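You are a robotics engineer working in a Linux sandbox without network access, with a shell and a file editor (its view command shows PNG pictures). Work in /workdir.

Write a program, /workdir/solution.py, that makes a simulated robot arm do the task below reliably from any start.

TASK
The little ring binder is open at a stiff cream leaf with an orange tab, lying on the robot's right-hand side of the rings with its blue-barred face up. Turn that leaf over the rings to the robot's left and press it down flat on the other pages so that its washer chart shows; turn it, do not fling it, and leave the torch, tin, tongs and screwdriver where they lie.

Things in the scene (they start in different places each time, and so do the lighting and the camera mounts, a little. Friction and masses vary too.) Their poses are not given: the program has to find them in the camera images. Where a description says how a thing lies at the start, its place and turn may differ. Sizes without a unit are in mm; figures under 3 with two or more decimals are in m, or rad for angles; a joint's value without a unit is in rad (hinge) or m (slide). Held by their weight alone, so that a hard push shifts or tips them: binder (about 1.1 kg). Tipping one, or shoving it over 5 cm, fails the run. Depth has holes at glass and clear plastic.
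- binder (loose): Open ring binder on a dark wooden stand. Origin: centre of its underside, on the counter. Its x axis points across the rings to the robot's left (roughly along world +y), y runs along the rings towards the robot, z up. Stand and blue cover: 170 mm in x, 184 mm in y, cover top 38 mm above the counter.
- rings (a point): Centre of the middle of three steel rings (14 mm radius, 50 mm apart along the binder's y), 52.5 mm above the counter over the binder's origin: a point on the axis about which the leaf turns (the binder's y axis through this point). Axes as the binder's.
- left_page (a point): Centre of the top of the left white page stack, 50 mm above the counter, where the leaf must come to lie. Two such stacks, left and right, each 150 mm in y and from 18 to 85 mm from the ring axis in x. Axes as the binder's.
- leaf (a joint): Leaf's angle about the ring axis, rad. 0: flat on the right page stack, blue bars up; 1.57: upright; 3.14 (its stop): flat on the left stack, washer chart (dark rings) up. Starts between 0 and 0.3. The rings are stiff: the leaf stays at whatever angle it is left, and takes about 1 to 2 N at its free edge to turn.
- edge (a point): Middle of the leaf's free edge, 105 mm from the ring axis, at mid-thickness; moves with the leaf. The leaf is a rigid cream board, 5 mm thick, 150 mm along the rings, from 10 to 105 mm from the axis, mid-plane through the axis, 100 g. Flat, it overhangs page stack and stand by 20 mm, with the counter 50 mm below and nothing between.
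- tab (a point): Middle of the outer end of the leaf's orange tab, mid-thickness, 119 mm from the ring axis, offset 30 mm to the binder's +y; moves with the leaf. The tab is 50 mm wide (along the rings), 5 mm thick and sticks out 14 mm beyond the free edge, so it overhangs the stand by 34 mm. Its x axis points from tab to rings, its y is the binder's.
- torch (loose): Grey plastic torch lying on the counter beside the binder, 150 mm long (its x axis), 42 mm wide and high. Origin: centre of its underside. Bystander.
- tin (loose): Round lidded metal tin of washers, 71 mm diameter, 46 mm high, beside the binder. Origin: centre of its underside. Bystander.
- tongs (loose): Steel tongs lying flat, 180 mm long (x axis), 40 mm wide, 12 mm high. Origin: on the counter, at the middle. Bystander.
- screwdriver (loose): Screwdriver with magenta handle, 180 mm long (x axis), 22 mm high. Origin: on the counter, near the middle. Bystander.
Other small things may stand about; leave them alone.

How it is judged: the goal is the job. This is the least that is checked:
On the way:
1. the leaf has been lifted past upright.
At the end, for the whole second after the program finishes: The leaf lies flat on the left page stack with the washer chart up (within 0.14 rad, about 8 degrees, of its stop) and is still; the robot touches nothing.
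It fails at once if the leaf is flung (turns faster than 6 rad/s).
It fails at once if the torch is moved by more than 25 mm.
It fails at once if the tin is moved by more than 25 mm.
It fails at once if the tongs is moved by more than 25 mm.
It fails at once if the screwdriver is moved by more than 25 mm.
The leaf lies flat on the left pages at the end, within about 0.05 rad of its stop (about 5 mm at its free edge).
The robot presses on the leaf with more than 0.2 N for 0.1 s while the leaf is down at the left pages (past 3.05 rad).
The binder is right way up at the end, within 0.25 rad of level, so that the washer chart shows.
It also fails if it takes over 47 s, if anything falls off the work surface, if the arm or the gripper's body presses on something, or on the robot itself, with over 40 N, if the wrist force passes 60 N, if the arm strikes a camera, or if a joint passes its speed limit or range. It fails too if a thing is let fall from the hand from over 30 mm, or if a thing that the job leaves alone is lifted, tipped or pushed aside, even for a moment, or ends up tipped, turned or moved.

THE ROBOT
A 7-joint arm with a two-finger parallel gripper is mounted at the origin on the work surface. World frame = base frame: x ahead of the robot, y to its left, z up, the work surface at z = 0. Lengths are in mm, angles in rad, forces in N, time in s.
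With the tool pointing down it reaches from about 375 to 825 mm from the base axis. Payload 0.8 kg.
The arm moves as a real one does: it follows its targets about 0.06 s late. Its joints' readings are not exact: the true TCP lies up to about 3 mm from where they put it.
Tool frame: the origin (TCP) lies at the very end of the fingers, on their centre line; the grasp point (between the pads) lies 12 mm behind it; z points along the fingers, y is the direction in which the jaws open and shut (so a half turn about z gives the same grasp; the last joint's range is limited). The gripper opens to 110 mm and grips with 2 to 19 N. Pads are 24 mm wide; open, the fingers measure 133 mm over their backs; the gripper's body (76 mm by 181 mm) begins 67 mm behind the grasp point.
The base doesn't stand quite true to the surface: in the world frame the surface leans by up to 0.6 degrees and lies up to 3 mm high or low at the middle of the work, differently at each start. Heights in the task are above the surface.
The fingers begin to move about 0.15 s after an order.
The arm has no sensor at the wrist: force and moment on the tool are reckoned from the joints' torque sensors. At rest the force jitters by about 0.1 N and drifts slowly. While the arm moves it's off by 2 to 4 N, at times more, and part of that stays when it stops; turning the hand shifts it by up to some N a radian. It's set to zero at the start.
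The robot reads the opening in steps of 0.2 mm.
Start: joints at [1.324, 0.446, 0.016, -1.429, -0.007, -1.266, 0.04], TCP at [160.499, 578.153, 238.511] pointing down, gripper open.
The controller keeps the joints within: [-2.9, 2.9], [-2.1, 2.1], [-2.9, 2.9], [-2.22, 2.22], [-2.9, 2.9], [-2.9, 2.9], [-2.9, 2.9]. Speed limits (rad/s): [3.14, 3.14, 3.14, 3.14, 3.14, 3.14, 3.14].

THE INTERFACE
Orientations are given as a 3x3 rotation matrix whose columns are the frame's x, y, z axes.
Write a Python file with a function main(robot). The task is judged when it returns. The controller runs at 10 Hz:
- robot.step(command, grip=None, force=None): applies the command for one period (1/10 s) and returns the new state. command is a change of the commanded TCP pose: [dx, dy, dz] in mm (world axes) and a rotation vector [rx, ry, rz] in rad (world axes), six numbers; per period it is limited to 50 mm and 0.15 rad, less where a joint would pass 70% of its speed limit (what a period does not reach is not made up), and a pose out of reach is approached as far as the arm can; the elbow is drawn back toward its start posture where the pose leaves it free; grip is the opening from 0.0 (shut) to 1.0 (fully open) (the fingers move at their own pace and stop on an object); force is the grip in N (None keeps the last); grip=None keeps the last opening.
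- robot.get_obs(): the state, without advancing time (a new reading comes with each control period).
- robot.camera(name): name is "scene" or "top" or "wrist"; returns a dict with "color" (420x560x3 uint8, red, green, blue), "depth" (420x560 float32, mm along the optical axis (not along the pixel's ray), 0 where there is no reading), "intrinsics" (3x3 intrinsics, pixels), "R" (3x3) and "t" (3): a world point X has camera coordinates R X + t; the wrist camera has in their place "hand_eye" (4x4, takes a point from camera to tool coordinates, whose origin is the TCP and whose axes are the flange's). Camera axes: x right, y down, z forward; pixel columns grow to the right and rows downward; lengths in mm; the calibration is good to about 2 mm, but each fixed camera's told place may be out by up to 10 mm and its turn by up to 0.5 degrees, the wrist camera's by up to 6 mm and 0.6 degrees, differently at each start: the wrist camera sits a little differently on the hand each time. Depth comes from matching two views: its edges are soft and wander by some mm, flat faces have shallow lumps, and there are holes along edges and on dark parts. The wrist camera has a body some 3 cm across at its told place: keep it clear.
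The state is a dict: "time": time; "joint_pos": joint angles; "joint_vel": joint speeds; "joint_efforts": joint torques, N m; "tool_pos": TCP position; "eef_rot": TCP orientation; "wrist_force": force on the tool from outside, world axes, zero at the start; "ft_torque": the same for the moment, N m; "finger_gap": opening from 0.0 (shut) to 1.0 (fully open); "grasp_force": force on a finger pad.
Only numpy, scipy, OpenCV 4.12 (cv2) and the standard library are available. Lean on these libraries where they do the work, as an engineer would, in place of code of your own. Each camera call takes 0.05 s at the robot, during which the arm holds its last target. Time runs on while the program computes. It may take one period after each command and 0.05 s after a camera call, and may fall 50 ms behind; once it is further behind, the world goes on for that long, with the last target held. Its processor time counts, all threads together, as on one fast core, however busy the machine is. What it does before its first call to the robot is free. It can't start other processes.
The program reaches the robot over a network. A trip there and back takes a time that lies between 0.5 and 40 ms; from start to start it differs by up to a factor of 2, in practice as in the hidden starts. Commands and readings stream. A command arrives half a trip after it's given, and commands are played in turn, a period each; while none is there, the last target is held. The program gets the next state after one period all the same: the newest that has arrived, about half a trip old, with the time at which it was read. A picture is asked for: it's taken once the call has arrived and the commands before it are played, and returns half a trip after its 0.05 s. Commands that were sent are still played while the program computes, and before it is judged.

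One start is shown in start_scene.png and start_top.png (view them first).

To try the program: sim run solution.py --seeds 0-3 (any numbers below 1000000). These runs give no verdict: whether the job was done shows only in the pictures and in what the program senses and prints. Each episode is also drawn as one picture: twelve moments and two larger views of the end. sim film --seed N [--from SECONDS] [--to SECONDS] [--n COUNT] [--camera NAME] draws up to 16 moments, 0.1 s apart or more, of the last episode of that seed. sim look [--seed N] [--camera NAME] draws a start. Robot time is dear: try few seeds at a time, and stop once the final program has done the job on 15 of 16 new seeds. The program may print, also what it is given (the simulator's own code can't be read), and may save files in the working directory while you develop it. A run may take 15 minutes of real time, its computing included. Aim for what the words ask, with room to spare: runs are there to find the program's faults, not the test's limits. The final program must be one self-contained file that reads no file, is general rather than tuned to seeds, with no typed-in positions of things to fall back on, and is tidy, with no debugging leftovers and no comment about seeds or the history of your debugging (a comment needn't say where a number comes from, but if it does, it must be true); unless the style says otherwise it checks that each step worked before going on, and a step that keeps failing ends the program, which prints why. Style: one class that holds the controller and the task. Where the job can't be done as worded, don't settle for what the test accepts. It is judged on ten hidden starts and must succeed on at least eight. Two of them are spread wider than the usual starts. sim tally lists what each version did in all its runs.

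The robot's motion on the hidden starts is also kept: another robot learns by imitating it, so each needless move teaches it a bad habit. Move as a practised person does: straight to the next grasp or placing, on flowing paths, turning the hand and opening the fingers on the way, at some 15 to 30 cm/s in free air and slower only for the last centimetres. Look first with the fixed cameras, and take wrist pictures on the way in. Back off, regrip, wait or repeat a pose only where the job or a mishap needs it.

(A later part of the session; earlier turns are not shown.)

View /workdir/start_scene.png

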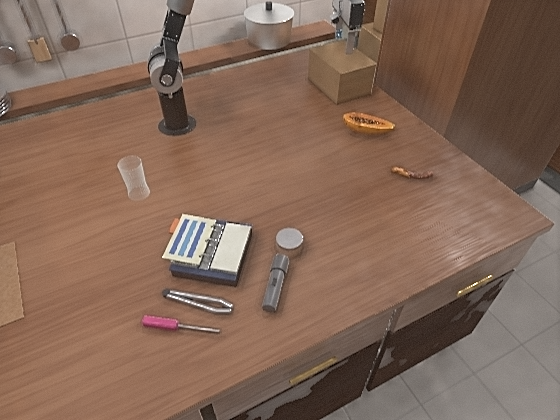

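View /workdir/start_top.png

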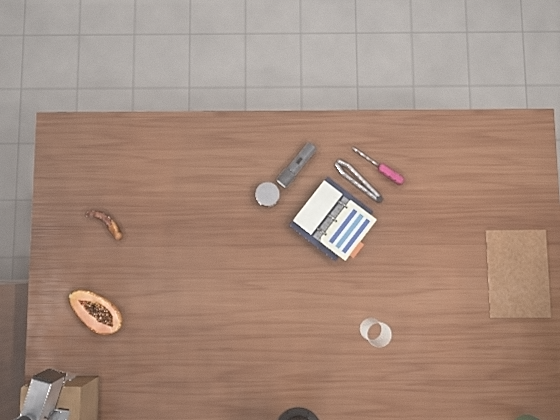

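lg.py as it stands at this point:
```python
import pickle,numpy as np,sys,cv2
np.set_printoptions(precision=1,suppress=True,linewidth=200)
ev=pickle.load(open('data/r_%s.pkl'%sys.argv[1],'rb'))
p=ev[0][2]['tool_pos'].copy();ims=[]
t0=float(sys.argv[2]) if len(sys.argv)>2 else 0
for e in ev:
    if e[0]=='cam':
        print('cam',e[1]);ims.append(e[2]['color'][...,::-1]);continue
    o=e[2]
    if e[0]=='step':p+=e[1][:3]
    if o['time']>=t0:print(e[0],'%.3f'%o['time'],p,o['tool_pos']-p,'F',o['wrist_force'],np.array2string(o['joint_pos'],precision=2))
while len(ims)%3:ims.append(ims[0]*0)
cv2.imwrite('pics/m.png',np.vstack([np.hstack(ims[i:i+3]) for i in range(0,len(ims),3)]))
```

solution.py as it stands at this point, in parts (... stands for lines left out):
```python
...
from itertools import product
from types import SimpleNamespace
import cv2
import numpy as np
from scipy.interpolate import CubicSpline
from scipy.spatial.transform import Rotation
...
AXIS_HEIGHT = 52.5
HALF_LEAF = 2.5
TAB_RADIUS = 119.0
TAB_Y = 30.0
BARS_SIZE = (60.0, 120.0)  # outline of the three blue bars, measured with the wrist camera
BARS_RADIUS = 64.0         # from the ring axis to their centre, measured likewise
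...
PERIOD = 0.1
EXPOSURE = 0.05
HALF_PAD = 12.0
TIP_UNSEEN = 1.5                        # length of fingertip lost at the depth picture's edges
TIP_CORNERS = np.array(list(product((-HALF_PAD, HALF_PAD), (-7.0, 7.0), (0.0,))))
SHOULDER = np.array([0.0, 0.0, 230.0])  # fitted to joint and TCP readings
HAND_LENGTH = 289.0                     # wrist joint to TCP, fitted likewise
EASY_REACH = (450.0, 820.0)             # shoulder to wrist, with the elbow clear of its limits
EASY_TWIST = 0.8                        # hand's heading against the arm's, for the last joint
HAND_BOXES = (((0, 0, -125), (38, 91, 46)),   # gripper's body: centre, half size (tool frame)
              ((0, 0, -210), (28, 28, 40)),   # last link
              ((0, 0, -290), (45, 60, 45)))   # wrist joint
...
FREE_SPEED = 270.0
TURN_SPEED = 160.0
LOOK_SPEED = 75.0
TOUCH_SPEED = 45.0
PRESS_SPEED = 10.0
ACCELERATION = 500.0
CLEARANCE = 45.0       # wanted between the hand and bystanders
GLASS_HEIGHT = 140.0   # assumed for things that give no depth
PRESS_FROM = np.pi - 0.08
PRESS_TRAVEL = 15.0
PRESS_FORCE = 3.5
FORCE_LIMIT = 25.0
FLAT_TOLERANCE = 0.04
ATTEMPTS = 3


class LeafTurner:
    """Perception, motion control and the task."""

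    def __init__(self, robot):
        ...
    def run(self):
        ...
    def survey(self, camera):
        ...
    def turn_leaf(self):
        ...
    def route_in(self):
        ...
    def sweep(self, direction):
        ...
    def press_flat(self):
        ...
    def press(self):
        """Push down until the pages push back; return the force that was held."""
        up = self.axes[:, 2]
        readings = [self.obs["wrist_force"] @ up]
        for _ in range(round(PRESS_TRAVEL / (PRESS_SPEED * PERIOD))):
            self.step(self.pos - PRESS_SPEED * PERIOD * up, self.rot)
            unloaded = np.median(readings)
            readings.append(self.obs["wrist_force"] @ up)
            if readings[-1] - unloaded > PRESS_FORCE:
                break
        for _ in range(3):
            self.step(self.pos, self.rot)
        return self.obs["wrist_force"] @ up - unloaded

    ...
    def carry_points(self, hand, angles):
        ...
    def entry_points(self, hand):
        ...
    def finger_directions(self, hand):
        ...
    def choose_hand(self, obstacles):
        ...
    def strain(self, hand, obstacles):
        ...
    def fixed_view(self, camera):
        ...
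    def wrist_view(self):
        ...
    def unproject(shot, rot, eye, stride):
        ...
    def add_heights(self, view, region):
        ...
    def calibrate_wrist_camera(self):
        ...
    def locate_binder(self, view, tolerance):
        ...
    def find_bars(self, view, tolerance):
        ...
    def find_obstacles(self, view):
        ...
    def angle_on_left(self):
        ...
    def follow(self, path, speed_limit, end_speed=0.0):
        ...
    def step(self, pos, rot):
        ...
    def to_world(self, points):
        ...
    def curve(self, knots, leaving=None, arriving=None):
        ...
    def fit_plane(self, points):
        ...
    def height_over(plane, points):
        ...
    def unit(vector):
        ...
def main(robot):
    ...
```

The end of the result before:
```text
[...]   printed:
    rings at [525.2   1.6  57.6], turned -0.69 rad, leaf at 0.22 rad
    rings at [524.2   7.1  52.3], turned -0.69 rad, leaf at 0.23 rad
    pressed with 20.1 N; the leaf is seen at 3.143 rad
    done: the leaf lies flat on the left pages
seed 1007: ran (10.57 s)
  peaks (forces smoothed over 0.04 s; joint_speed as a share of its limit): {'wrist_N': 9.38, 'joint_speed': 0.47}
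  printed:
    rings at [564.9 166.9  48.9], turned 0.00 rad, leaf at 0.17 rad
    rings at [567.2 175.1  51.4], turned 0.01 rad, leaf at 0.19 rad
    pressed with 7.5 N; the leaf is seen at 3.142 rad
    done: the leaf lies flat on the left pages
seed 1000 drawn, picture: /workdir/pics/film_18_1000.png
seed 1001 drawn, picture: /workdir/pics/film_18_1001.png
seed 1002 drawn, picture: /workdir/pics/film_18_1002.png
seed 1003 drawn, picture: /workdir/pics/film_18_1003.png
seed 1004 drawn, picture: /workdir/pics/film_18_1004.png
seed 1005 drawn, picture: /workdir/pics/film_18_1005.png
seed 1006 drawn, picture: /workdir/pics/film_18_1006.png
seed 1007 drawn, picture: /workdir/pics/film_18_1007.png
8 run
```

```bash
cd /workdir; sim tally | tail -2; cat solution.py wrap.txt > dev.py; sim run dev.py --seeds 1006 | tee o.txt; k=$(grep -o 'log [0-9]*' o.txt | cut -d' ' -f2); python3 lg.py $k 3.2; python3 -c "
import cv2,numpy as np
im=[cv2.resize(cv2.imread('pics/film_18_%d.png'%s)[675:],(900,338)) for s in range(1000,1008)]
cv2.imwrite('pics/a.png',np.vstack([np.hstack(im[i:i+2]) for i in range(0,8,2)]))"
```

View /workdir/pics/a.png

```text
version 6, devC.py: 1 runs, on seeds 2; peak wrist force 9 N, highest fall 0 mm, largest shift of a thing to be left alone 0 mm
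version 7, solution.py as it stands: 8 runs, on seeds 1000-1007; peak wrist force 22 N, highest fall 0 mm, largest shift of a thing to be left alone 0 mm
seed 1006: ran (10.67 s)
  peaks (forces smoothed over 0.04 s; joint_speed as a share of its limit): {'wrist_N': 21.52, 'joint_speed': 0.36}
  printed:
    rings at [525.2   1.6  57.6], turned -0.69 rad, leaf at 0.22 rad
    rings at [524.2   7.1  52.3], turned -0.69 rad, leaf at 0.23 rad
    pressed with 20.1 N; the leaf is seen at 3.143 rad
    done: the leaf lies flat on the left pages
    log 35027
seed 1006 drawn, picture: /workdir/pics/film_19_1006.png
1 run
cam top
cam wrist
step 3.242 [416.9 -93.1 145.6] [-6.2 12.7  9.6] F [-1.4  0.2 -0.9] [ 0.    0.29 -0.53 -1.99  0.71 -1.02 -1.98]
step 3.342 [ 418.3 -103.4  134.9] [-5.9  6.5  9.8] F [-1.1  0.7 -1.2] [-0.05  0.33 -0.52 -1.98  0.73 -1.03 -2.04]
step 3.442 [ 419.  -108.6  126.4] [-5.6  2.8  8. ] F [-1.3  1.2 -1.2] [-0.09  0.35 -0.5  -1.98  0.74 -1.02 -2.07]
cam wrist
obs 3.517 [ 419.  -108.6  126.4] [-4.8 -0.7  2.1] F [-0.5  0.6 -1.2] [-0.11  0.36 -0.49 -1.98  0.75 -1.01 -2.09]
step 3.617 [ 418.9 -110.3  114.6] [-2.6  0.4 10.8] F [-1.2  0.8 -0. ] [-0.12  0.37 -0.48 -1.98  0.76 -1.01 -2.1 ]
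step 3.717 [ 417.  -103.6  100.8] [ 4.1 -7.6 15.1] F [0.2 0.2 0.3] [-0.14  0.39 -0.46 -1.98  0.77 -0.98 -2.13]
step 3.817 [415.1 -94.5  88.2] [ 4.7 -9.6 13.6] F [-0.5  0.7 -1.5] [-0.15  0.4  -0.44 -2.01  0.79 -0.95 -2.15]
step 3.917 [414.1 -87.   76. ] [ 3.6 -7.6 12.8] F [-1.4  2.1 -1.1] [-0.15  0.41 -0.42 -2.03  0.81 -0.92 -2.16]
step 4.017 [414.2 -83.   65.8] [ 2.5 -4.3 11.1] F [-1.8  2.  -0.7] [-0.15  0.43 -0.4  -2.05  0.84 -0.89 -2.18]
step 4.117 [415.2 -80.3  57.6] [ 1.  -2.5  8.7] F [-0.8  1.1 -1.3] [-0.15  0.44 -0.39 -2.06  0.86 -0.86 -2.2 ]
step 4.217 [417.2 -77.5  51.5] [-0.6 -2.6  6.2] F [-1.2  0.  -1.8] [-0.16  0.46 -0.37 -2.07  0.87 -0.85 -2.22]
step 4.317 [420.2 -73.9  48.4] [-1.9 -3.3  3.4] F [-1.8  0.7 -1.1] [-0.16  0.47 -0.37 -2.07  0.89 -0.84 -2.22]
step 4.417 [423.  -70.4  48. ] [-2.6 -4.2  0.9] F [-1.4  0.  -1. ] [-0.15  0.48 -0.36 -2.07  0.89 -0.83 -2.22]
step 4.517 [425.7 -67.2  49.4] [-3.5 -3.4 -1.1] F [-1.   0.1 -1. ] [-0.15  0.48 -0.36 -2.07  0.9  -0.83 -2.22]
step 4.617 [426.6 -66.1  53.4] [-3.7 -0.3 -5.1] F [-0.6  0.3 -1.8] [-0.14  0.48 -0.36 -2.07  0.9  -0.83 -2.2 ]
step 4.717 [427.2 -65.4  57.7] [-3.5  1.5 -6.3] F [-2.9 -1.5 -2.5] [-0.13  0.47 -0.36 -2.07  0.89 -0.83 -2.19]
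step 4.817 [428.  -64.5  62.4] [-3.1  1.8 -5.7] F [-3.9  0.5 -1.9] [-0.12  0.46 -0.36 -2.06  0.88 -0.84 -2.17]
step 4.917 [429.2 -63.   68.6] [-2.6  1.3 -5.9] F [-3.2  1.7 -1.6] [-0.11  0.45 -0.36 -2.06  0.87 -0.84 -2.16]
step 5.017 [431.2 -60.7  76.8] [-2.3 -0.  -6.8] F [-1.8  1.1 -2.3] [-0.1   0.44 -0.37 -2.05  0.86 -0.85 -2.14]
step 5.117 [434.4 -56.8  87.5] [-2.7 -1.9 -8.3] F [-1.7  0.  -1.9] [-0.09  0.42 -0.38 -2.04  0.84 -0.86 -2.1 ]
step 5.217 [439.5 -50.7 100.5] [ -4.  -4. -10.] F [-0.8 -0.1 -3.9] [-0.07  0.4  -0.38 -2.03  0.82 -0.88 -2.06]
step 5.317 [445.8 -43.2 112.8] [-4.8 -5.3 -9.2] F [-1.   0.8 -2.5] [-0.05  0.38 -0.38 -2.02  0.8  -0.89 -2.01]
step 5.417 [452.9 -34.5 123.6] [-5.6 -6.9 -7.8] F [-0.7  1.  -1.8] [-0.02  0.36 -0.38 -2.    0.77 -0.9  -1.96]
step 5.517 [460.9 -24.8 133. ] [-6.8 -9.9 -6.3] F [-1.   0.  -3.8] [-0.    0.34 -0.38 -1.99  0.76 -0.91 -1.91]
step 5.617 [469.7 -14.1 140.3] [ -7.4 -11.1  -4.6] F [-1.2  0.7 -3.1] [ 0.02  0.33 -0.37 -1.97  0.74 -0.92 -1.86]
step 5.717 [479.1  -2.6 145.3] [ -8.  -11.8  -2.6] F [-2.1  1.4 -2.5] [ 0.04  0.33 -0.36 -1.95  0.73 -0.92 -1.82]
step 5.817 [488.9   9.4 147.8] [ -8.3 -12.3  -0.4] F [-1.8 -0.1 -3. ] [ 0.05  0.33 -0.34 -1.93  0.72 -0.91 -1.77]
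step 5.917 [498.9  21.5 148. ] [ -8.2 -12.3   3.3] F [-1.1  0.1 -2.2] [ 0.06  0.33 -0.32 -1.92  0.71 -0.9  -1.73]
step 6.017 [508.7  33.5 145.7] [ -7.7 -12.2   6.5] F [-1.6 -0.1 -1.1] [ 0.07  0.33 -0.3  -1.9   0.71 -0.89 -1.7 ]
step 6.117 [518.1  45.1 141. ] [ -7.1 -11.6   8.4] F [-1.4 -0.1 -0.4] [ 0.08  0.35 -0.27 -1.89  0.7  -0.88 -1.67]
step 6.217 [527.   56.  134.1] [ -5.9 -10.1   9.4] F [-0.4  0.3 -0.2] [ 0.09  0.36 -0.25 -1.88  0.7  -0.86 -1.65]
step 6.317 [535.1  66.  125.1] [-4.9 -8.6 10.2] F [-0.6 -0.  -0.7] [ 0.09  0.39 -0.22 -1.87  0.71 -0.83 -1.64]
step 6.417 [542.1  74.7 114.3] [-4.9 -7.  10.3] F [-1.2  0.2 -1. ] [ 0.09  0.41 -0.2  -1.86  0.71 -0.81 -1.63]
step 6.517 [548.1  82.1 101.9] [-4.5 -5.  10.7] F [-0.3 -0.2 -2.1] [ 0.09  0.43 -0.18 -1.86  0.72 -0.78 -1.62]
step 6.617 [551.9  86.8  91. ] [-3.5 -1.3  8.9] F [ 0.3  0.2 -1.3] [ 0.09  0.46 -0.15 -1.86  0.73 -0.76 -1.62]
step 6.717 [554.1  89.7  82.9] [-2.3  0.4  6.5] F [-0.6  0.9 -1.2] [ 0.08  0.48 -0.13 -1.86  0.74 -0.73 -1.63]
step 6.817 [555.5  91.4  77. ] [-0.5  0.8  5.4] F [-1.1  1.1 -0.9] [ 0.08  0.49 -0.12 -1.86  0.74 -0.72 -1.63]
step 6.917 [556.3  92.4  72.7] [1.2 0.6 5.1] F [-0.6  1.6 -1.4] [ 0.07  0.5  -0.1  -1.86  0.74 -0.7  -1.64]
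step 7.017 [556.8  93.1  69.7] [2.7 0.3 5. ] F [-0.8  1.8 -1.3] [ 0.06  0.5  -0.09 -1.86  0.74 -0.69 -1.64]
step 7.117 [557.1  93.5  67.7] [2.7 0.4 4. ] F [-0.3  0.9 -1.3] [ 0.05  0.51 -0.08 -1.86  0.74 -0.69 -1.64]
cam wrist
obs 7.192 [557.1  93.5  67.7] [2.3 0.6 2.3] F [-0.5  0.8 -1.1] [ 0.05  0.51 -0.08 -1.86  0.74 -0.68 -1.64]
step 7.292 [557.1  93.5  66.7] [1.4 0.4 2.3] F [-0.3  0.9 -0.7] [ 0.04  0.51 -0.07 -1.86  0.74 -0.68 -1.64]
step 7.392 [557.1  93.5  65.7] [1.  0.3 2.2] F [-0.1  0.8 -0.8] [ 0.04  0.51 -0.06 -1.87  0.74 -0.68 -1.64]
step 7.492 [557.2  93.5  64.7] [0.7 0.4 2.1] F [-0.6  0.7 -0.5] [ 0.03  0.51 -0.06 -1.87  0.73 -0.67 -1.64]
step 7.592 [557.2  93.5  63.7] [0.4 0.4 1.8] F [-0.1  1.1 -1. ] [ 0.03  0.51 -0.05 -1.87  0.73 -0.67 -1.64]
step 7.692 [557.2  93.5  62.7] [0.3 0.4 1.6] F [-0.3  0.8 -0.8] [ 0.02  0.51 -0.04 -1.87  0.73 -0.66 -1.63]
step 7.792 [557.2  93.5  61.7] [0.2 0.4 1.6] F [ 0.   0.9 -0.8] [ 0.01  0.51 -0.03 -1.87  0.72 -0.66 -1.63]
step 7.892 [557.2  93.6  60.7] [0.2 0.4 1.6] F [ 0.2  1.1 -1.1] [ 0.01  0.51 -0.03 -1.88  0.72 -0.66 -1.63]
step 7.992 [557.2  93.6  59.7] [0.2 0.4 1.6] F [ 0.3  1.2 -1. ] [ 0.    0.51 -0.02 -1.88  0.72 -0.65 -1.63]
step 8.092 [557.2  93.6  58.7] [0.2 0.4 1.6] F [-0.4  0.9  0.6] [-0.    0.51 -0.01 -1.88  0.71 -0.65 -1.63]
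step 8.192 [557.2  93.6  57.7] [0.3 0.4 2.3] F [-3.   0.3  6.3] [-0.01  0.51 -0.01 -1.88  0.71 -0.65 -1.63]
step 8.292 [557.2  93.6  57.7] [0.4 0.4 2. ] F [-5.3 -0.4 11.6] [-0.01  0.51 -0.   -1.88  0.71 -0.65 -1.63]
step 8.392 [557.2  93.6  57.7] [0.4 0.4 1.8] F [-7.1 -0.5 16. ] [-0.02  0.51  0.   -1.88  0.71 -0.64 -1.62]
step 8.492 [557.2  93.6  57.7] [0.5 0.4 1.7] F [-8.6 -0.9 19.2] [-0.02  0.51  0.01 -1.88  0.7  -0.64 -1.62]
step 8.592 [557.2  93.5  59.7] [ 1.   0.5 -0.1] F [-5.7 -0.1 13.5] [-0.02  0.51  0.01 -1.88  0.7  -0.64 -1.62]
step 8.692 [556.9  93.   65.8] [ 1.   0.9 -5.5] F [ 0.7  2.  -0.8] [-0.02  0.51  0.02 -1.88  0.69 -0.64 -1.61]
step 8.792 [555.8  91.   75.7] [ -0.5   2.5 -11.1] F [-0.6  0.7 -2.3] [-0.03  0.5   0.02 -1.88  0.68 -0.65 -1.6 ]
step 8.892 [553.3  86.5  88.9] [ -0.5   6.9 -13.6] F [-0.9  1.8 -2. ] [-0.03  0.48  0.02 -1.88  0.67 -0.67 -1.58]
step 8.992 [550.   80.6 101.5] [ -0.2   8.1 -12.1] F [-0.2  1.3 -1. ] [-0.03  0.45  0.01 -1.88  0.65 -0.7  -1.57]
step 9.092 [547.5  76.  110.2] [-0.5  5.4 -7.9] F [-0.4  0.7 -0.8] [-0.04  0.43  0.   -1.88  0.64 -0.72 -1.56]
step 9.192 [545.9  73.2 115.3] [-0.7  3.  -4.3] F [-0.6  0.3 -1.2] [-0.04  0.41  0.   -1.88  0.63 -0.74 -1.55]
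step 9.292 [545.4  72.2 117. ] [-0.5  1.  -1. ] F [-0.8  0.8 -1.3] [-0.05  0.4  -0.   -1.88  0.62 -0.75 -1.55]
cam wrist
obs 9.367 [545.4  72.2 117. ] [-0.6 -0.6  0.3] F [-0.6  1.  -1.1] [-0.05  0.4  -0.   -1.88  0.62 -0.75 -1.55]
```

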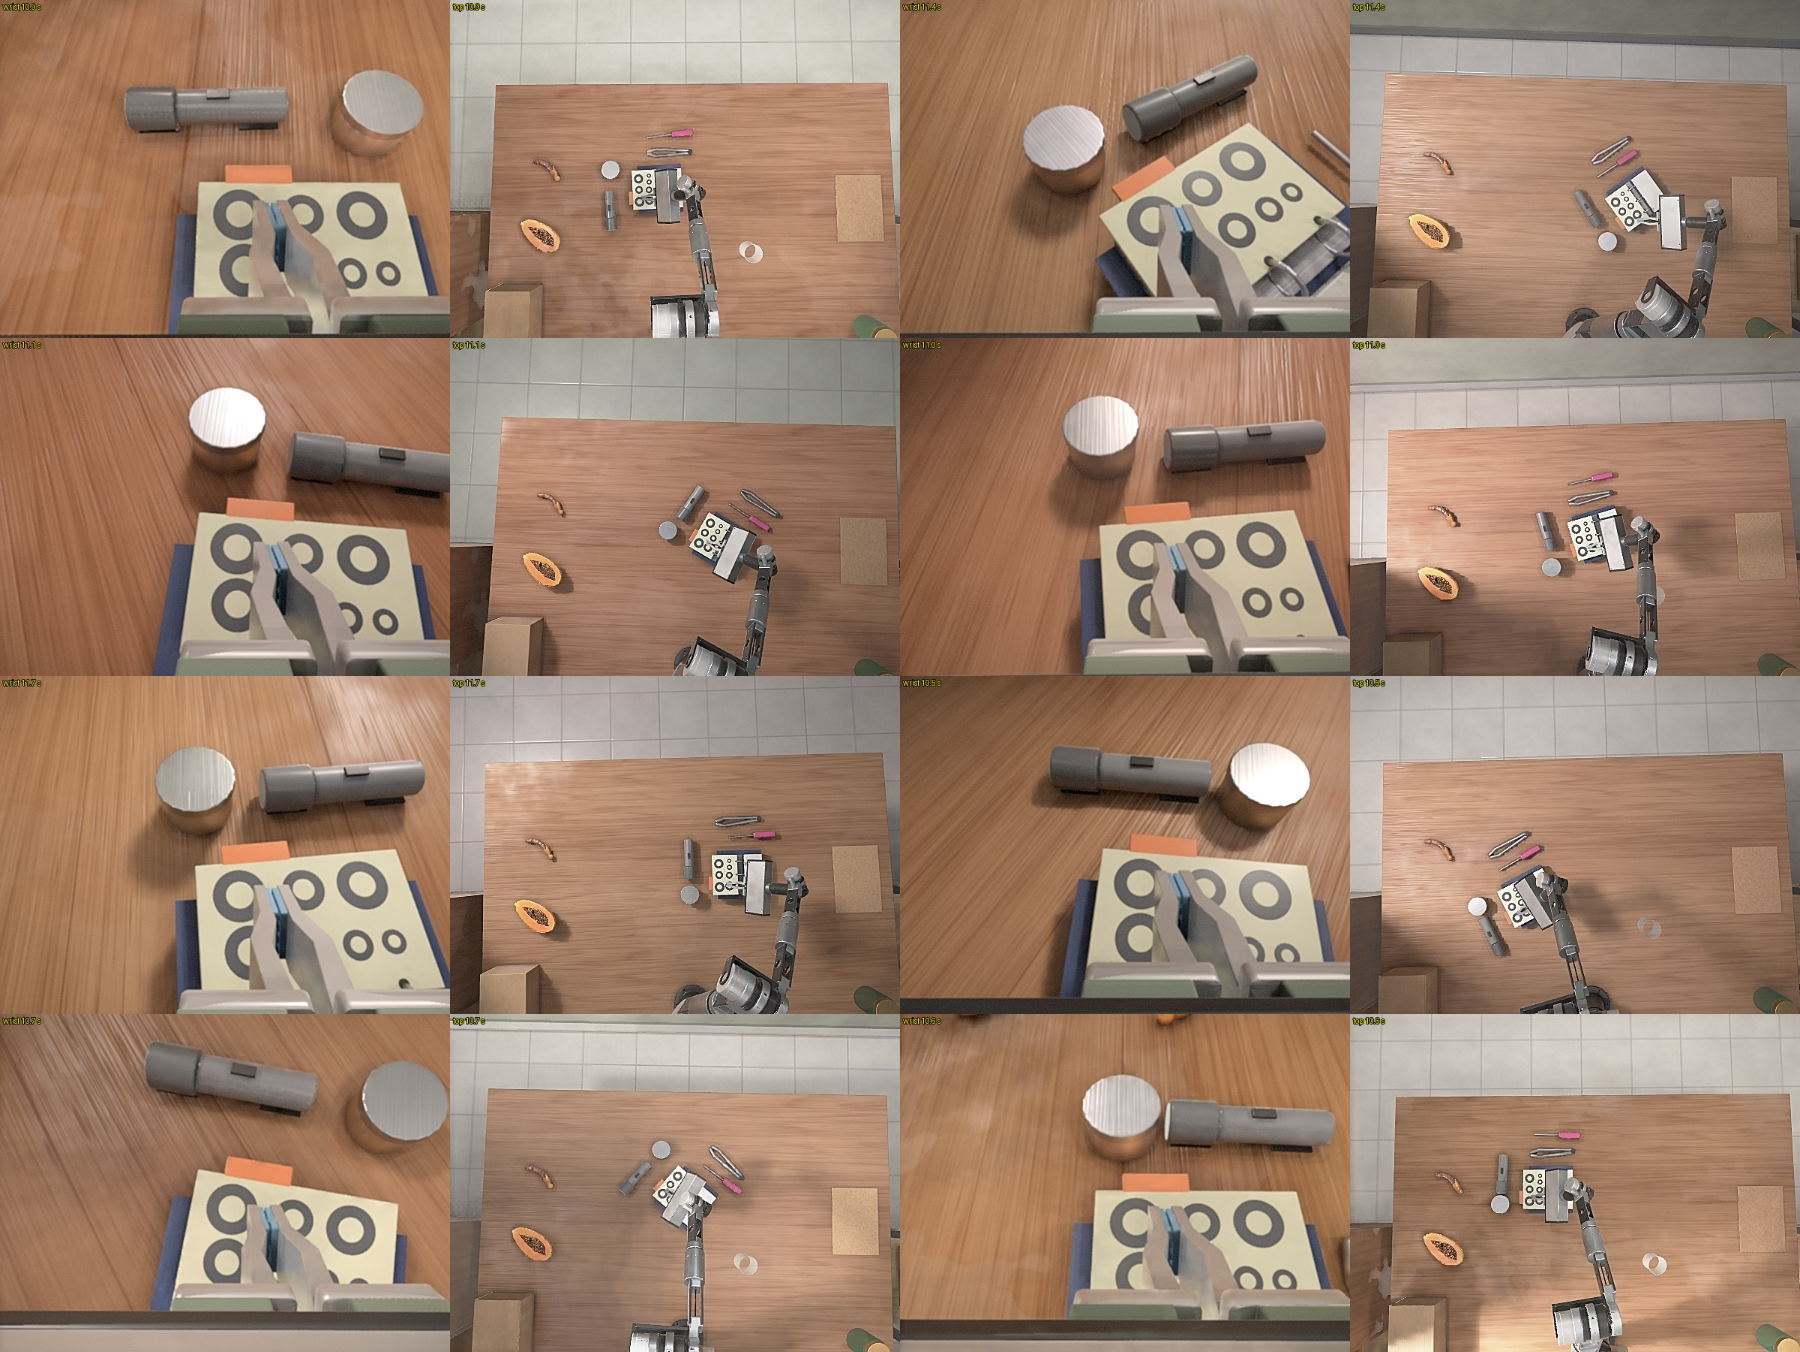

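```bash
cd /workdir; python3 - <<'E'
s=open('solution.py').read()
s=s.replace("""        for _ in range(3):
            self.step(self.pos, self.rot)
        return self.obs["wrist_force"] @ up - unloaded
""","""        for _ in range(HOLD_STEPS):   # the arm goes on settling, so ease off as the force grows
            excess = max(0.0, readings[-1] - unloaded - HOLD_FORCE)
            self.step(self.pos + EASE_OFF * excess * up, self.rot)
            readings.append(self.obs["wrist_force"] @ up)
        return np.median(readings[-HOLD_STEPS:]) - unloaded
""").replace("""FORCE_LIMIT = 25.0
""","""HOLD_FORCE = 5.0
HOLD_STEPS = 3
EASE_OFF = 0.06        # mm per period for each N over the holding force
FORCE_LIMIT = 30.0
""")
open('solution.py','w').write(s)
E
sim run solution.py --seeds 1006
```

```text
seed 1006: ran (10.67 s)
  peaks (forces smoothed over 0.04 s; joint_speed as a share of its limit): {'wrist_N': 18.6, 'joint_speed': 0.36}
  printed:
    rings at [525.2   1.6  57.6], turned -0.69 rad, leaf at 0.22 rad
    rings at [524.2   7.1  52.3], turned -0.69 rad, leaf at 0.23 rad
    pressed with 15.6 N; the leaf is seen at 3.143 rad
    done: the leaf lies flat on the left pages
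seed 1006 drawn, picture: /workdir/pics/film_20_1006.png
1 run
```

```bash
cd /workdir; sed -i 's/^HOLD_FORCE = 5.0/HOLD_FORCE = 4.5/; s/^EASE_OFF = 0.06/EASE_OFF = 0.14/' solution.py; sim run solution.py --seeds 1006,1001 | grep -v rings
```

```text
seed 1006: ran (10.57 s)
  peaks (forces smoothed over 0.04 s; joint_speed as a share of its limit): {'wrist_N': 16.36, 'joint_speed': 0.36}
  printed:
    pressed with 12.2 N; the leaf is seen at 3.143 rad
    done: the leaf lies flat on the left pages
seed 1001: ran (11.28 s)
  peaks (forces smoothed over 0.04 s; joint_speed as a share of its limit): {'wrist_N': 10.79, 'joint_speed': 0.38}
  printed:
    pressed with 10.5 N; the leaf is seen at 3.142 rad
    done: the leaf lies flat on the left pages
seed 1001 drawn, picture: /workdir/pics/film_22_1001.png
seed 1006 drawn, picture: /workdir/pics/film_22_1006.png
2 run
```

```bash
cd /workdir; sim run solution.py --seeds 2000-2007 | grep -v drawn
```

```text
seed 2000: ran (10.94 s)
  peaks (forces smoothed over 0.04 s; joint_speed as a share of its limit): {'wrist_N': 8.28, 'joint_speed': 0.42}
  printed:
    rings at [577.7  54.5  60.9], turned -0.18 rad, leaf at 0.09 rad
    rings at [572.4  53.6  56.5], turned -0.16 rad, leaf at 0.08 rad
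    pressed with 7.0 N; the leaf is seen at 3.141 rad
    done: the leaf lies flat on the left pages
seed 2001: ran (10.89 s)
  peaks (forces smoothed over 0.04 s; joint_speed as a share of its limit): {'wrist_N': 9.94, 'joint_speed': 0.43}
  printed:
    rings at [556.3   9.5  54.1], turned 0.26 rad, leaf at 0.26 rad
    rings at [550.5   2.1  51.3], turned 0.28 rad, leaf at 0.26 rad
    pressed with 9.3 N; the leaf is seen at 3.142 rad
    done: the leaf lies flat on the left pages
seed 2002: ran (10.28 s)
  peaks (forces smoothed over 0.04 s; joint_speed as a share of its limit): {'wrist_N': 8.27, 'joint_speed': 0.46}
  printed:
    rings at [629.  172.8  56. ], turned -0.29 rad, leaf at 0.24 rad
    rings at [622.6 164.8  53.5], turned -0.30 rad, leaf at 0.25 rad
    pressed with 6.5 N; the leaf is seen at 3.144 rad
    done: the leaf lies flat on the left pages
seed 2003: ran (10.0 s, 0.05 s of it while the program computed)
  peaks (forces smoothed over 0.04 s; joint_speed as a share of its limit): {'wrist_N': 10.07, 'joint_speed': 0.57}
  printed:
    rings at [437.2 225.5  51.8], turned 0.64 rad, leaf at 0.24 rad
    rings at [438.2 220.4  49.4], turned 0.64 rad, leaf at 0.24 rad
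    pressed with 9.3 N; the leaf is seen at 3.143 rad
    done: the leaf lies flat on the left pages
seed 2004: ran (11.55 s)
  peaks (forces smoothed over 0.04 s; joint_speed as a share of its limit): {'wrist_N': 9.65, 'joint_speed': 0.4}
  printed:
    rings at [568.7 -91.5  61.5], turned 0.40 rad, leaf at 0.09 rad
    rings at [563.3 -93.5  55.7], turned 0.42 rad, leaf at 0.09 rad
    pressed with 8.4 N; the leaf is seen at 3.144 rad
    done: the leaf lies flat on the left pages
seed 2005: ran (11.4 s)
  peaks (forces smoothed over 0.04 s; joint_speed as a share of its limit): {'wrist_N': 8.39, 'joint_speed': 0.39}
  printed:
    rings at [641.4 -75.8  51.8], turned 0.51 rad, leaf at 0.15 rad
    rings at [636.8 -79.5  50.7], turned 0.52 rad, leaf at 0.17 rad
    pressed with 7.3 N; the leaf is seen at 3.140 rad
    done: the leaf lies flat on the left pages
seed 2006: ran (11.27 s)
  peaks (forces smoothed over 0.04 s; joint_speed as a share of its limit): {'wrist_N': 6.76, 'joint_speed': 0.39}
  printed:
    rings at [660.9 -59.8  45.3], turned -0.04 rad, leaf at 0.17 rad
    rings at [640.9 -57.   50.1], turned -0.05 rad, leaf at 0.18 rad
    pressed with 5.9 N; the leaf is seen at 3.141 rad
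    done: the leaf lies flat on the left pages
seed 2007: ran (11.21 s, 0.06 s of it while the program computed)
  peaks (forces smoothed over 0.04 s; joint_speed as a share of its limit): {'wrist_N': 8.76, 'joint_speed': 0.38}
  printed:
    rings at [647.4 -47.5  46.5], turned -0.10 rad, leaf at 0.22 rad
    rings at [642.3 -48.   52. ], turned -0.11 rad, leaf at 0.24 rad
    pressed with 7.4 N; the leaf is seen at 3.141 rad
    done: the leaf lies flat on the left pages
8 run
```

```bash
cd /workdir; sim run solution.py --seeds 2008-2015 | grep -v drawn; sim tally; python3 -c "
import cv2,numpy as np,glob
im=[cv2.resize(cv2.imread(glob.glob('pics/film_*_%d.png'%s)[0])[675:],(660,248)) for s in range(2000,2016)];im+=[im[0]*0]*2
cv2.imwrite('pics/a.png',np.vstack([np.hstack(im[i:i+3]) for i in range(0,18,3)]))"; sed -n 1,60p solution.py
```

View /workdir/pics/a.png

```text
seed 2008: ran (10.85 s)
  peaks (forces smoothed over 0.04 s; joint_speed as a share of its limit): {'wrist_N': 9.11, 'joint_speed': 0.45}
  printed:
    rings at [606.2 124.8  45.8], turned -0.32 rad, leaf at 0.00 rad
    rings at [607.3 132.2  51.6], turned -0.31 rad, leaf at 0.02 rad
    pressed with 7.8 N; the leaf is seen at 3.143 rad
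    done: the leaf lies flat on the left pages
seed 2009: ran (10.72 s)
  peaks (forces smoothed over 0.04 s; joint_speed as a share of its limit): {'wrist_N': 5.72, 'joint_speed': 0.44}
  printed:
    rings at [605.1  65.1  53. ], turned 0.27 rad, leaf at 0.16 rad
    rings at [610.1  54.7  52.7], turned 0.26 rad, leaf at 0.16 rad
    pressed with 5.6 N; the leaf is seen at 3.143 rad
    done: the leaf lies flat on the left pages
seed 2010: ran (10.95 s)
  peaks (forces smoothed over 0.04 s; joint_speed as a share of its limit): {'wrist_N': 7.33, 'joint_speed': 0.44}
  printed:
    rings at [503.1  36.2  52.8], turned -0.19 rad, leaf at 0.21 rad
    rings at [510.2  31.1  51.6], turned -0.18 rad, leaf at 0.21 rad
    pressed with 6.1 N; the leaf is seen at 3.143 rad
    done: the leaf lies flat on the left pages
seed 2011: ran (11.58 s)
  peaks (forces smoothed over 0.04 s; joint_speed as a share of its limit): {'wrist_N': 7.79, 'joint_speed': 0.35}
  printed:
    rings at [ 502.  -138.7   52.8], turned -0.49 rad, leaf at 0.03 rad
    rings at [ 497.6 -130.4   52. ], turned -0.48 rad, leaf at 0.03 rad
    pressed with 6.8 N; the leaf is seen at 3.144 rad
    done: the leaf lies flat on the left pages
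seed 2012: ran (11.28 s)
  peaks (forces smoothed over 0.04 s; joint_speed as a share of its limit): {'wrist_N': 6.72, 'joint_speed': 0.39}
  printed:
    rings at [537.3 -68.8  59.1], turned -0.00 rad, leaf at 0.14 rad
    rings at [541.4 -59.4  53.5], turned -0.01 rad, leaf at 0.14 rad
    pressed with 6.3 N; the leaf is seen at 3.142 rad
    done: the leaf lies flat on the left pages
seed 2013: ran (11.39 s)
  peaks (forces smoothed over 0.04 s; joint_speed as a share of its limit): {'wrist_N': 7.72, 'joint_speed': 0.39}
  printed:
    rings at [595.5 -83.5  57.1], turned 0.21 rad, leaf at 0.10 rad
    rings at [592.2 -77.4  55. ], turned 0.23 rad, leaf at 0.11 rad
    pressed with 7.3 N; the leaf is seen at 3.140 rad
    done: the leaf lies flat on the left pages
seed 2014: ran (10.87 s)
  peaks (forces smoothed over 0.04 s; joint_speed as a share of its limit): {'wrist_N': 7.64, 'joint_speed': 0.43}
  printed:
    rings at [647.1 100.6  50.4], turned -0.01 rad, leaf at 0.16 rad
    rings at [644.8 109.5  53. ], turned 0.01 rad, leaf at 0.16 rad
    pressed with 6.7 N; the leaf is seen at 3.141 rad
    done: the leaf lies flat on the left pages
seed 2015: ran (11.15 s)
  peaks (forces smoothed over 0.04 s; joint_speed as a share of its limit): {'wrist_N': 9.88, 'joint_speed': 0.42}
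  printed:
    rings at [530.8 -25.2  56.9], turned 0.50 rad, leaf at 0.23 rad
    rings at [518.2 -24.8  52.5], turned 0.51 rad, leaf at 0.22 rad
    pressed with 9.1 N; the leaf is seen at 3.141 rad
    done: the leaf lies flat on the left pages
8 run
version 1, grab.py: 1 runs, on seeds 0; peak wrist force 0 N, highest fall 0 mm, largest shift of a thing to be left alone 0 mm
version 2, dev.py: 1 runs, on seeds 0; peak wrist force 11 N, highest fall 0 mm, largest shift of a thing to be left alone 0 mm
version 3, dev.py: 5 runs, on seeds 1,12,15,22,44; peak wrist force 10 N, highest fall 0 mm, largest shift of a thing to be left alone 0 mm
version 4, devA.py: 1 runs, on seeds 49; peak wrist force 10 N, highest fall 0 mm, largest shift of a thing to be left alone 0 mm
version 5, devB.py: 1 runs, on seeds 40; peak wrist force 8 N, highest fall 0 mm, largest shift of a thing to be left alone 0 mm
version 6, devC.py: 1 runs, on seeds 2; peak wrist force 9 N, highest fall 0 mm, largest shift of a thing to be left alone 0 mm
version 7, solution.py: 8 runs, on seeds 1000-1007; peak wrist force 22 N, highest fall 0 mm, largest shift of a thing to be left alone 0 mm
version 8, dev.py: 1 runs, on seeds 1006; peak wrist force 22 N, highest fall 0 mm, largest shift of a thing to be left alone 0 mm
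version 9, solution.py: 1 runs, on seeds 1006; peak wrist force 19 N, highest fall 0 mm, largest shift of a thing to be left alone 0 mm
version 10, solution.py as it stands: 18 runs, on seeds 1001,1006,2000-2015; peak wrist force 16 N, highest fall 0 mm, largest shift of a thing to be left alone 0 mm
"""Turn the ring binder's stiff leaf from right to left and press it flat.

The shut fingers, held at a slant, slip under the orange tab, carry the leaf over the
rings in one arc and press it on to the left pages at the end of that arc.

The "binder frame" has the binder's axes and its origin at the centre of the middle ring.
Units are mm, rad, N and s.
"""
from itertools import product
from types import SimpleNamespace

import cv2
import numpy as np
from scipy.interpolate import CubicSpline
from scipy.spatial.transform import Rotation

# Binder
AXIS_HEIGHT = 52.5
HALF_LEAF = 2.5
TAB_RADIUS = 119.0
TAB_Y = 30.0
BARS_SIZE = (60.0, 120.0)  # outline of the three blue bars, measured with the wrist camera
BARS_RADIUS = 64.0         # from the ring axis to their centre, measured likewise

# Robot
PERIOD = 0.1
EXPOSURE = 0.05
HALF_PAD = 12.0
TIP_UNSEEN = 1.5                        # length of fingertip lost at the depth picture's edges
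TIP_CORNERS = np.array(list(product((-HALF_PAD, HALF_PAD), (-7.0, 7.0), (0.0,))))
SHOULDER = np.array([0.0, 0.0, 230.0])  # fitted to joint and TCP readings
HAND_LENGTH = 289.0                     # wrist joint to TCP, fitted likewise
EASY_REACH = (450.0, 820.0)             # shoulder to wrist, with the elbow clear of its limits
EASY_TWIST = 0.8                        # hand's heading against the arm's, for the last joint
HAND_BOXES = (((0, 0, -125), (38, 91, 46)),   # gripper's body: centre, half size (tool frame)
              ((0, 0, -210), (28, 28, 40)),   # last link
              ((0, 0, -290), (45, 60, 45)))   # wrist joint

# Motion
FREE_SPEED = 270.0
TURN_SPEED = 160.0
LOOK_SPEED = 75.0
TOUCH_SPEED = 45.0
PRESS_SPEED = 10.0
ACCELERATION = 500.0
CLEARANCE = 45.0       # wanted between the hand and bystanders
GLASS_HEIGHT = 140.0   # assumed for things that give no depth
PRESS_FROM = np.pi - 0.08
PRESS_TRAVEL = 15.0
PRESS_FORCE = 3.5
HOLD_FORCE = 4.5
HOLD_STEPS = 3
EASE_OFF = 0.14        # mm per period for each N over the holding force
FORCE_LIMIT = 30.0
FLAT_TOLERANCE = 0.04
ATTEMPTS = 3


class LeafTurner:
    """Perception, motion control and the task."""
```

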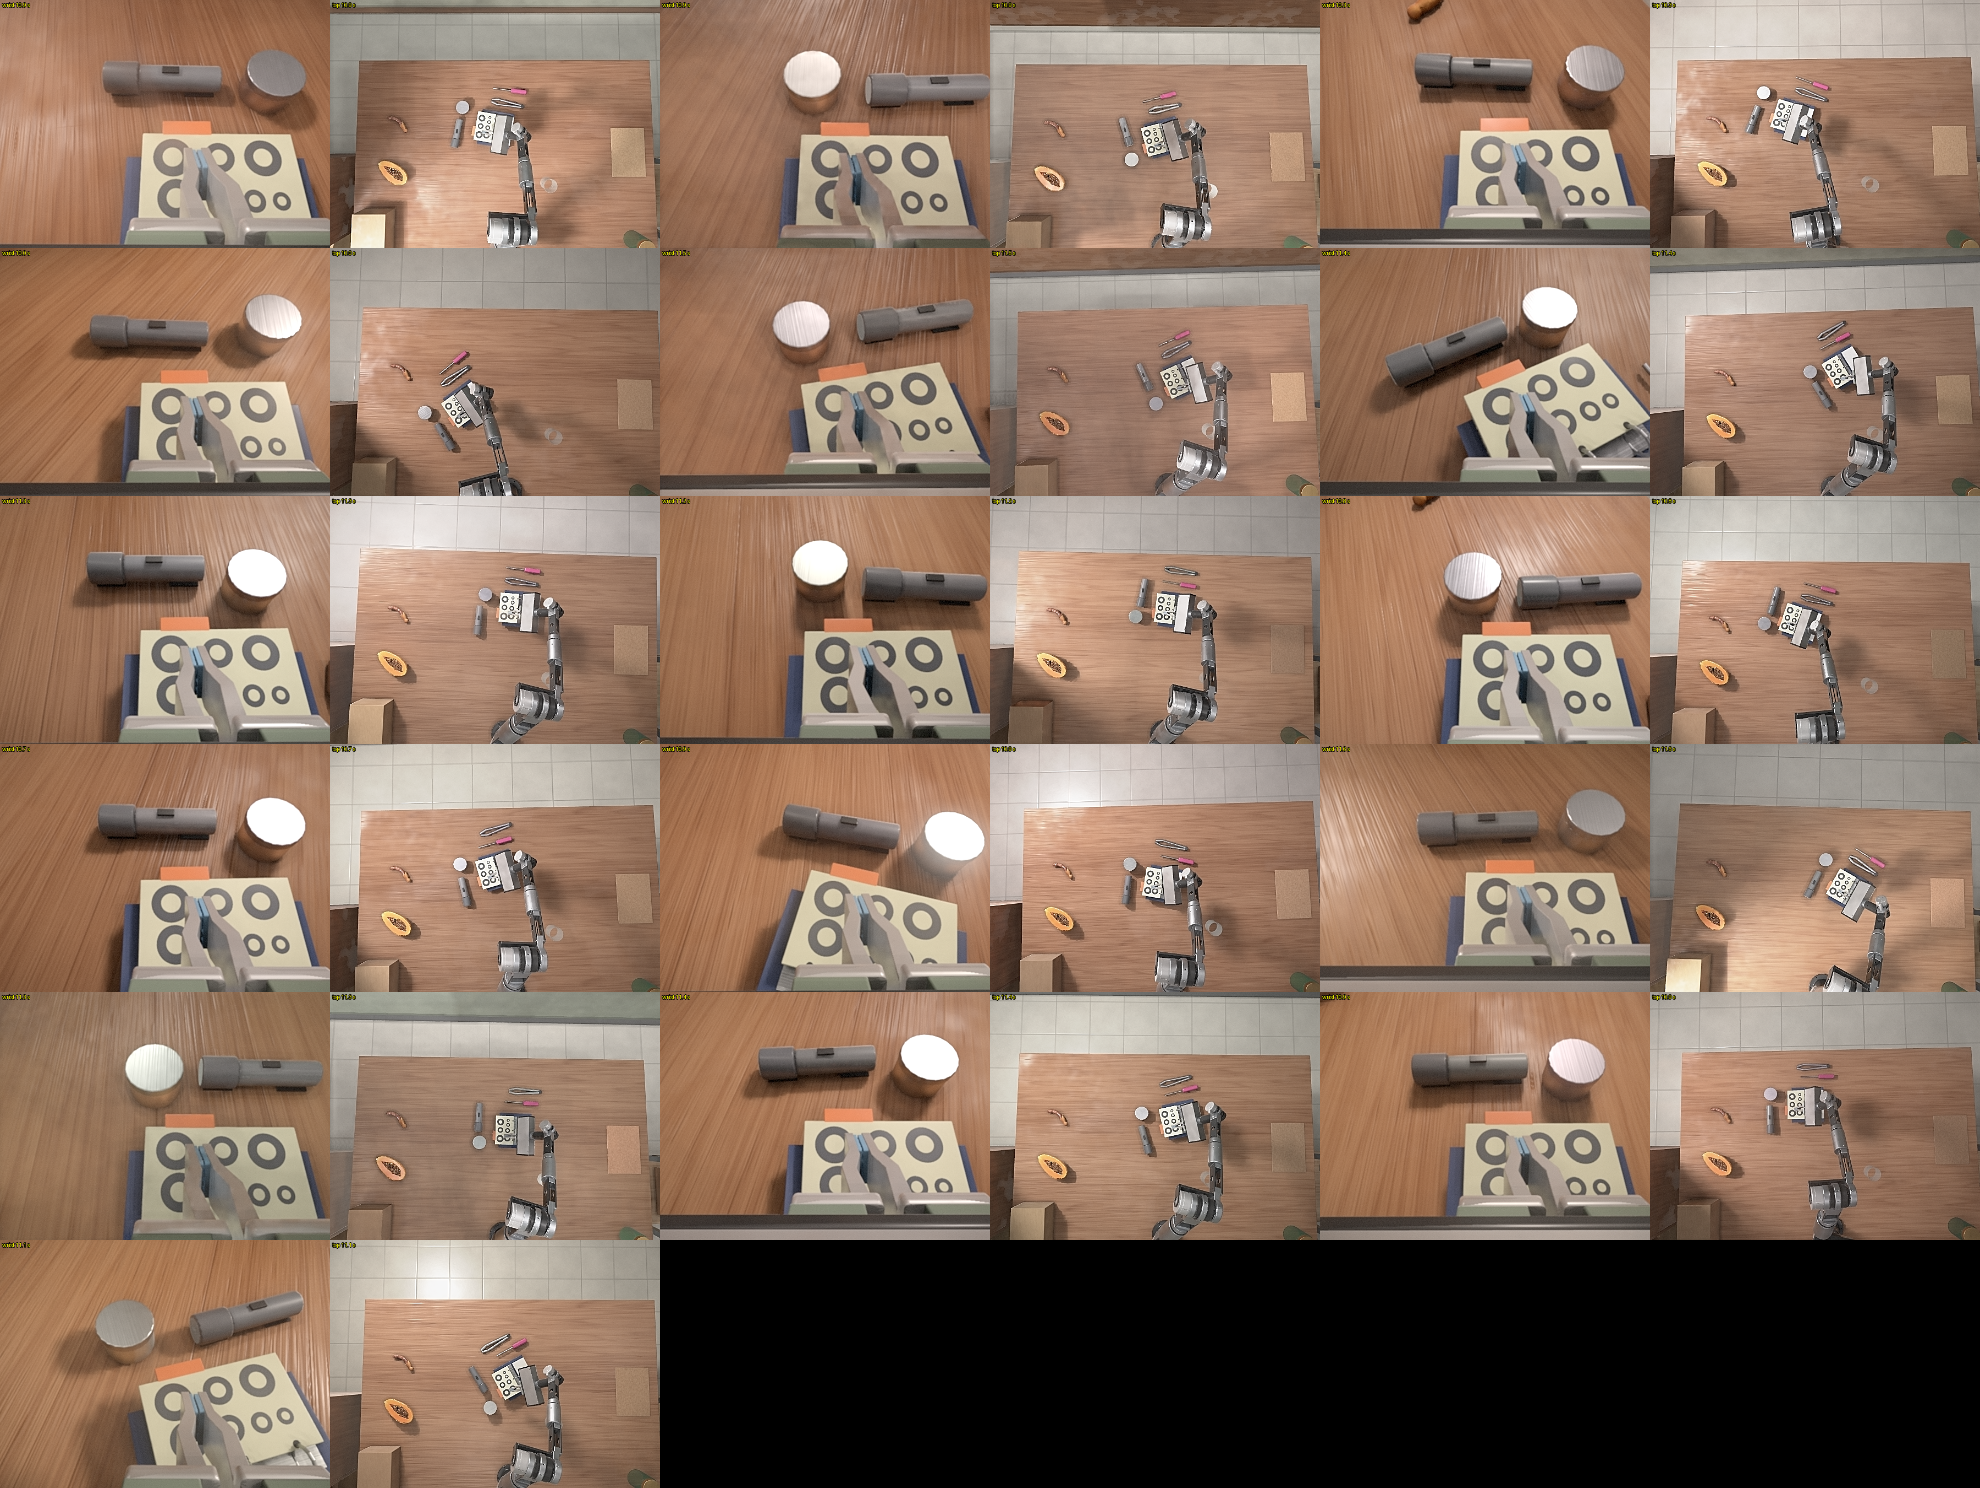

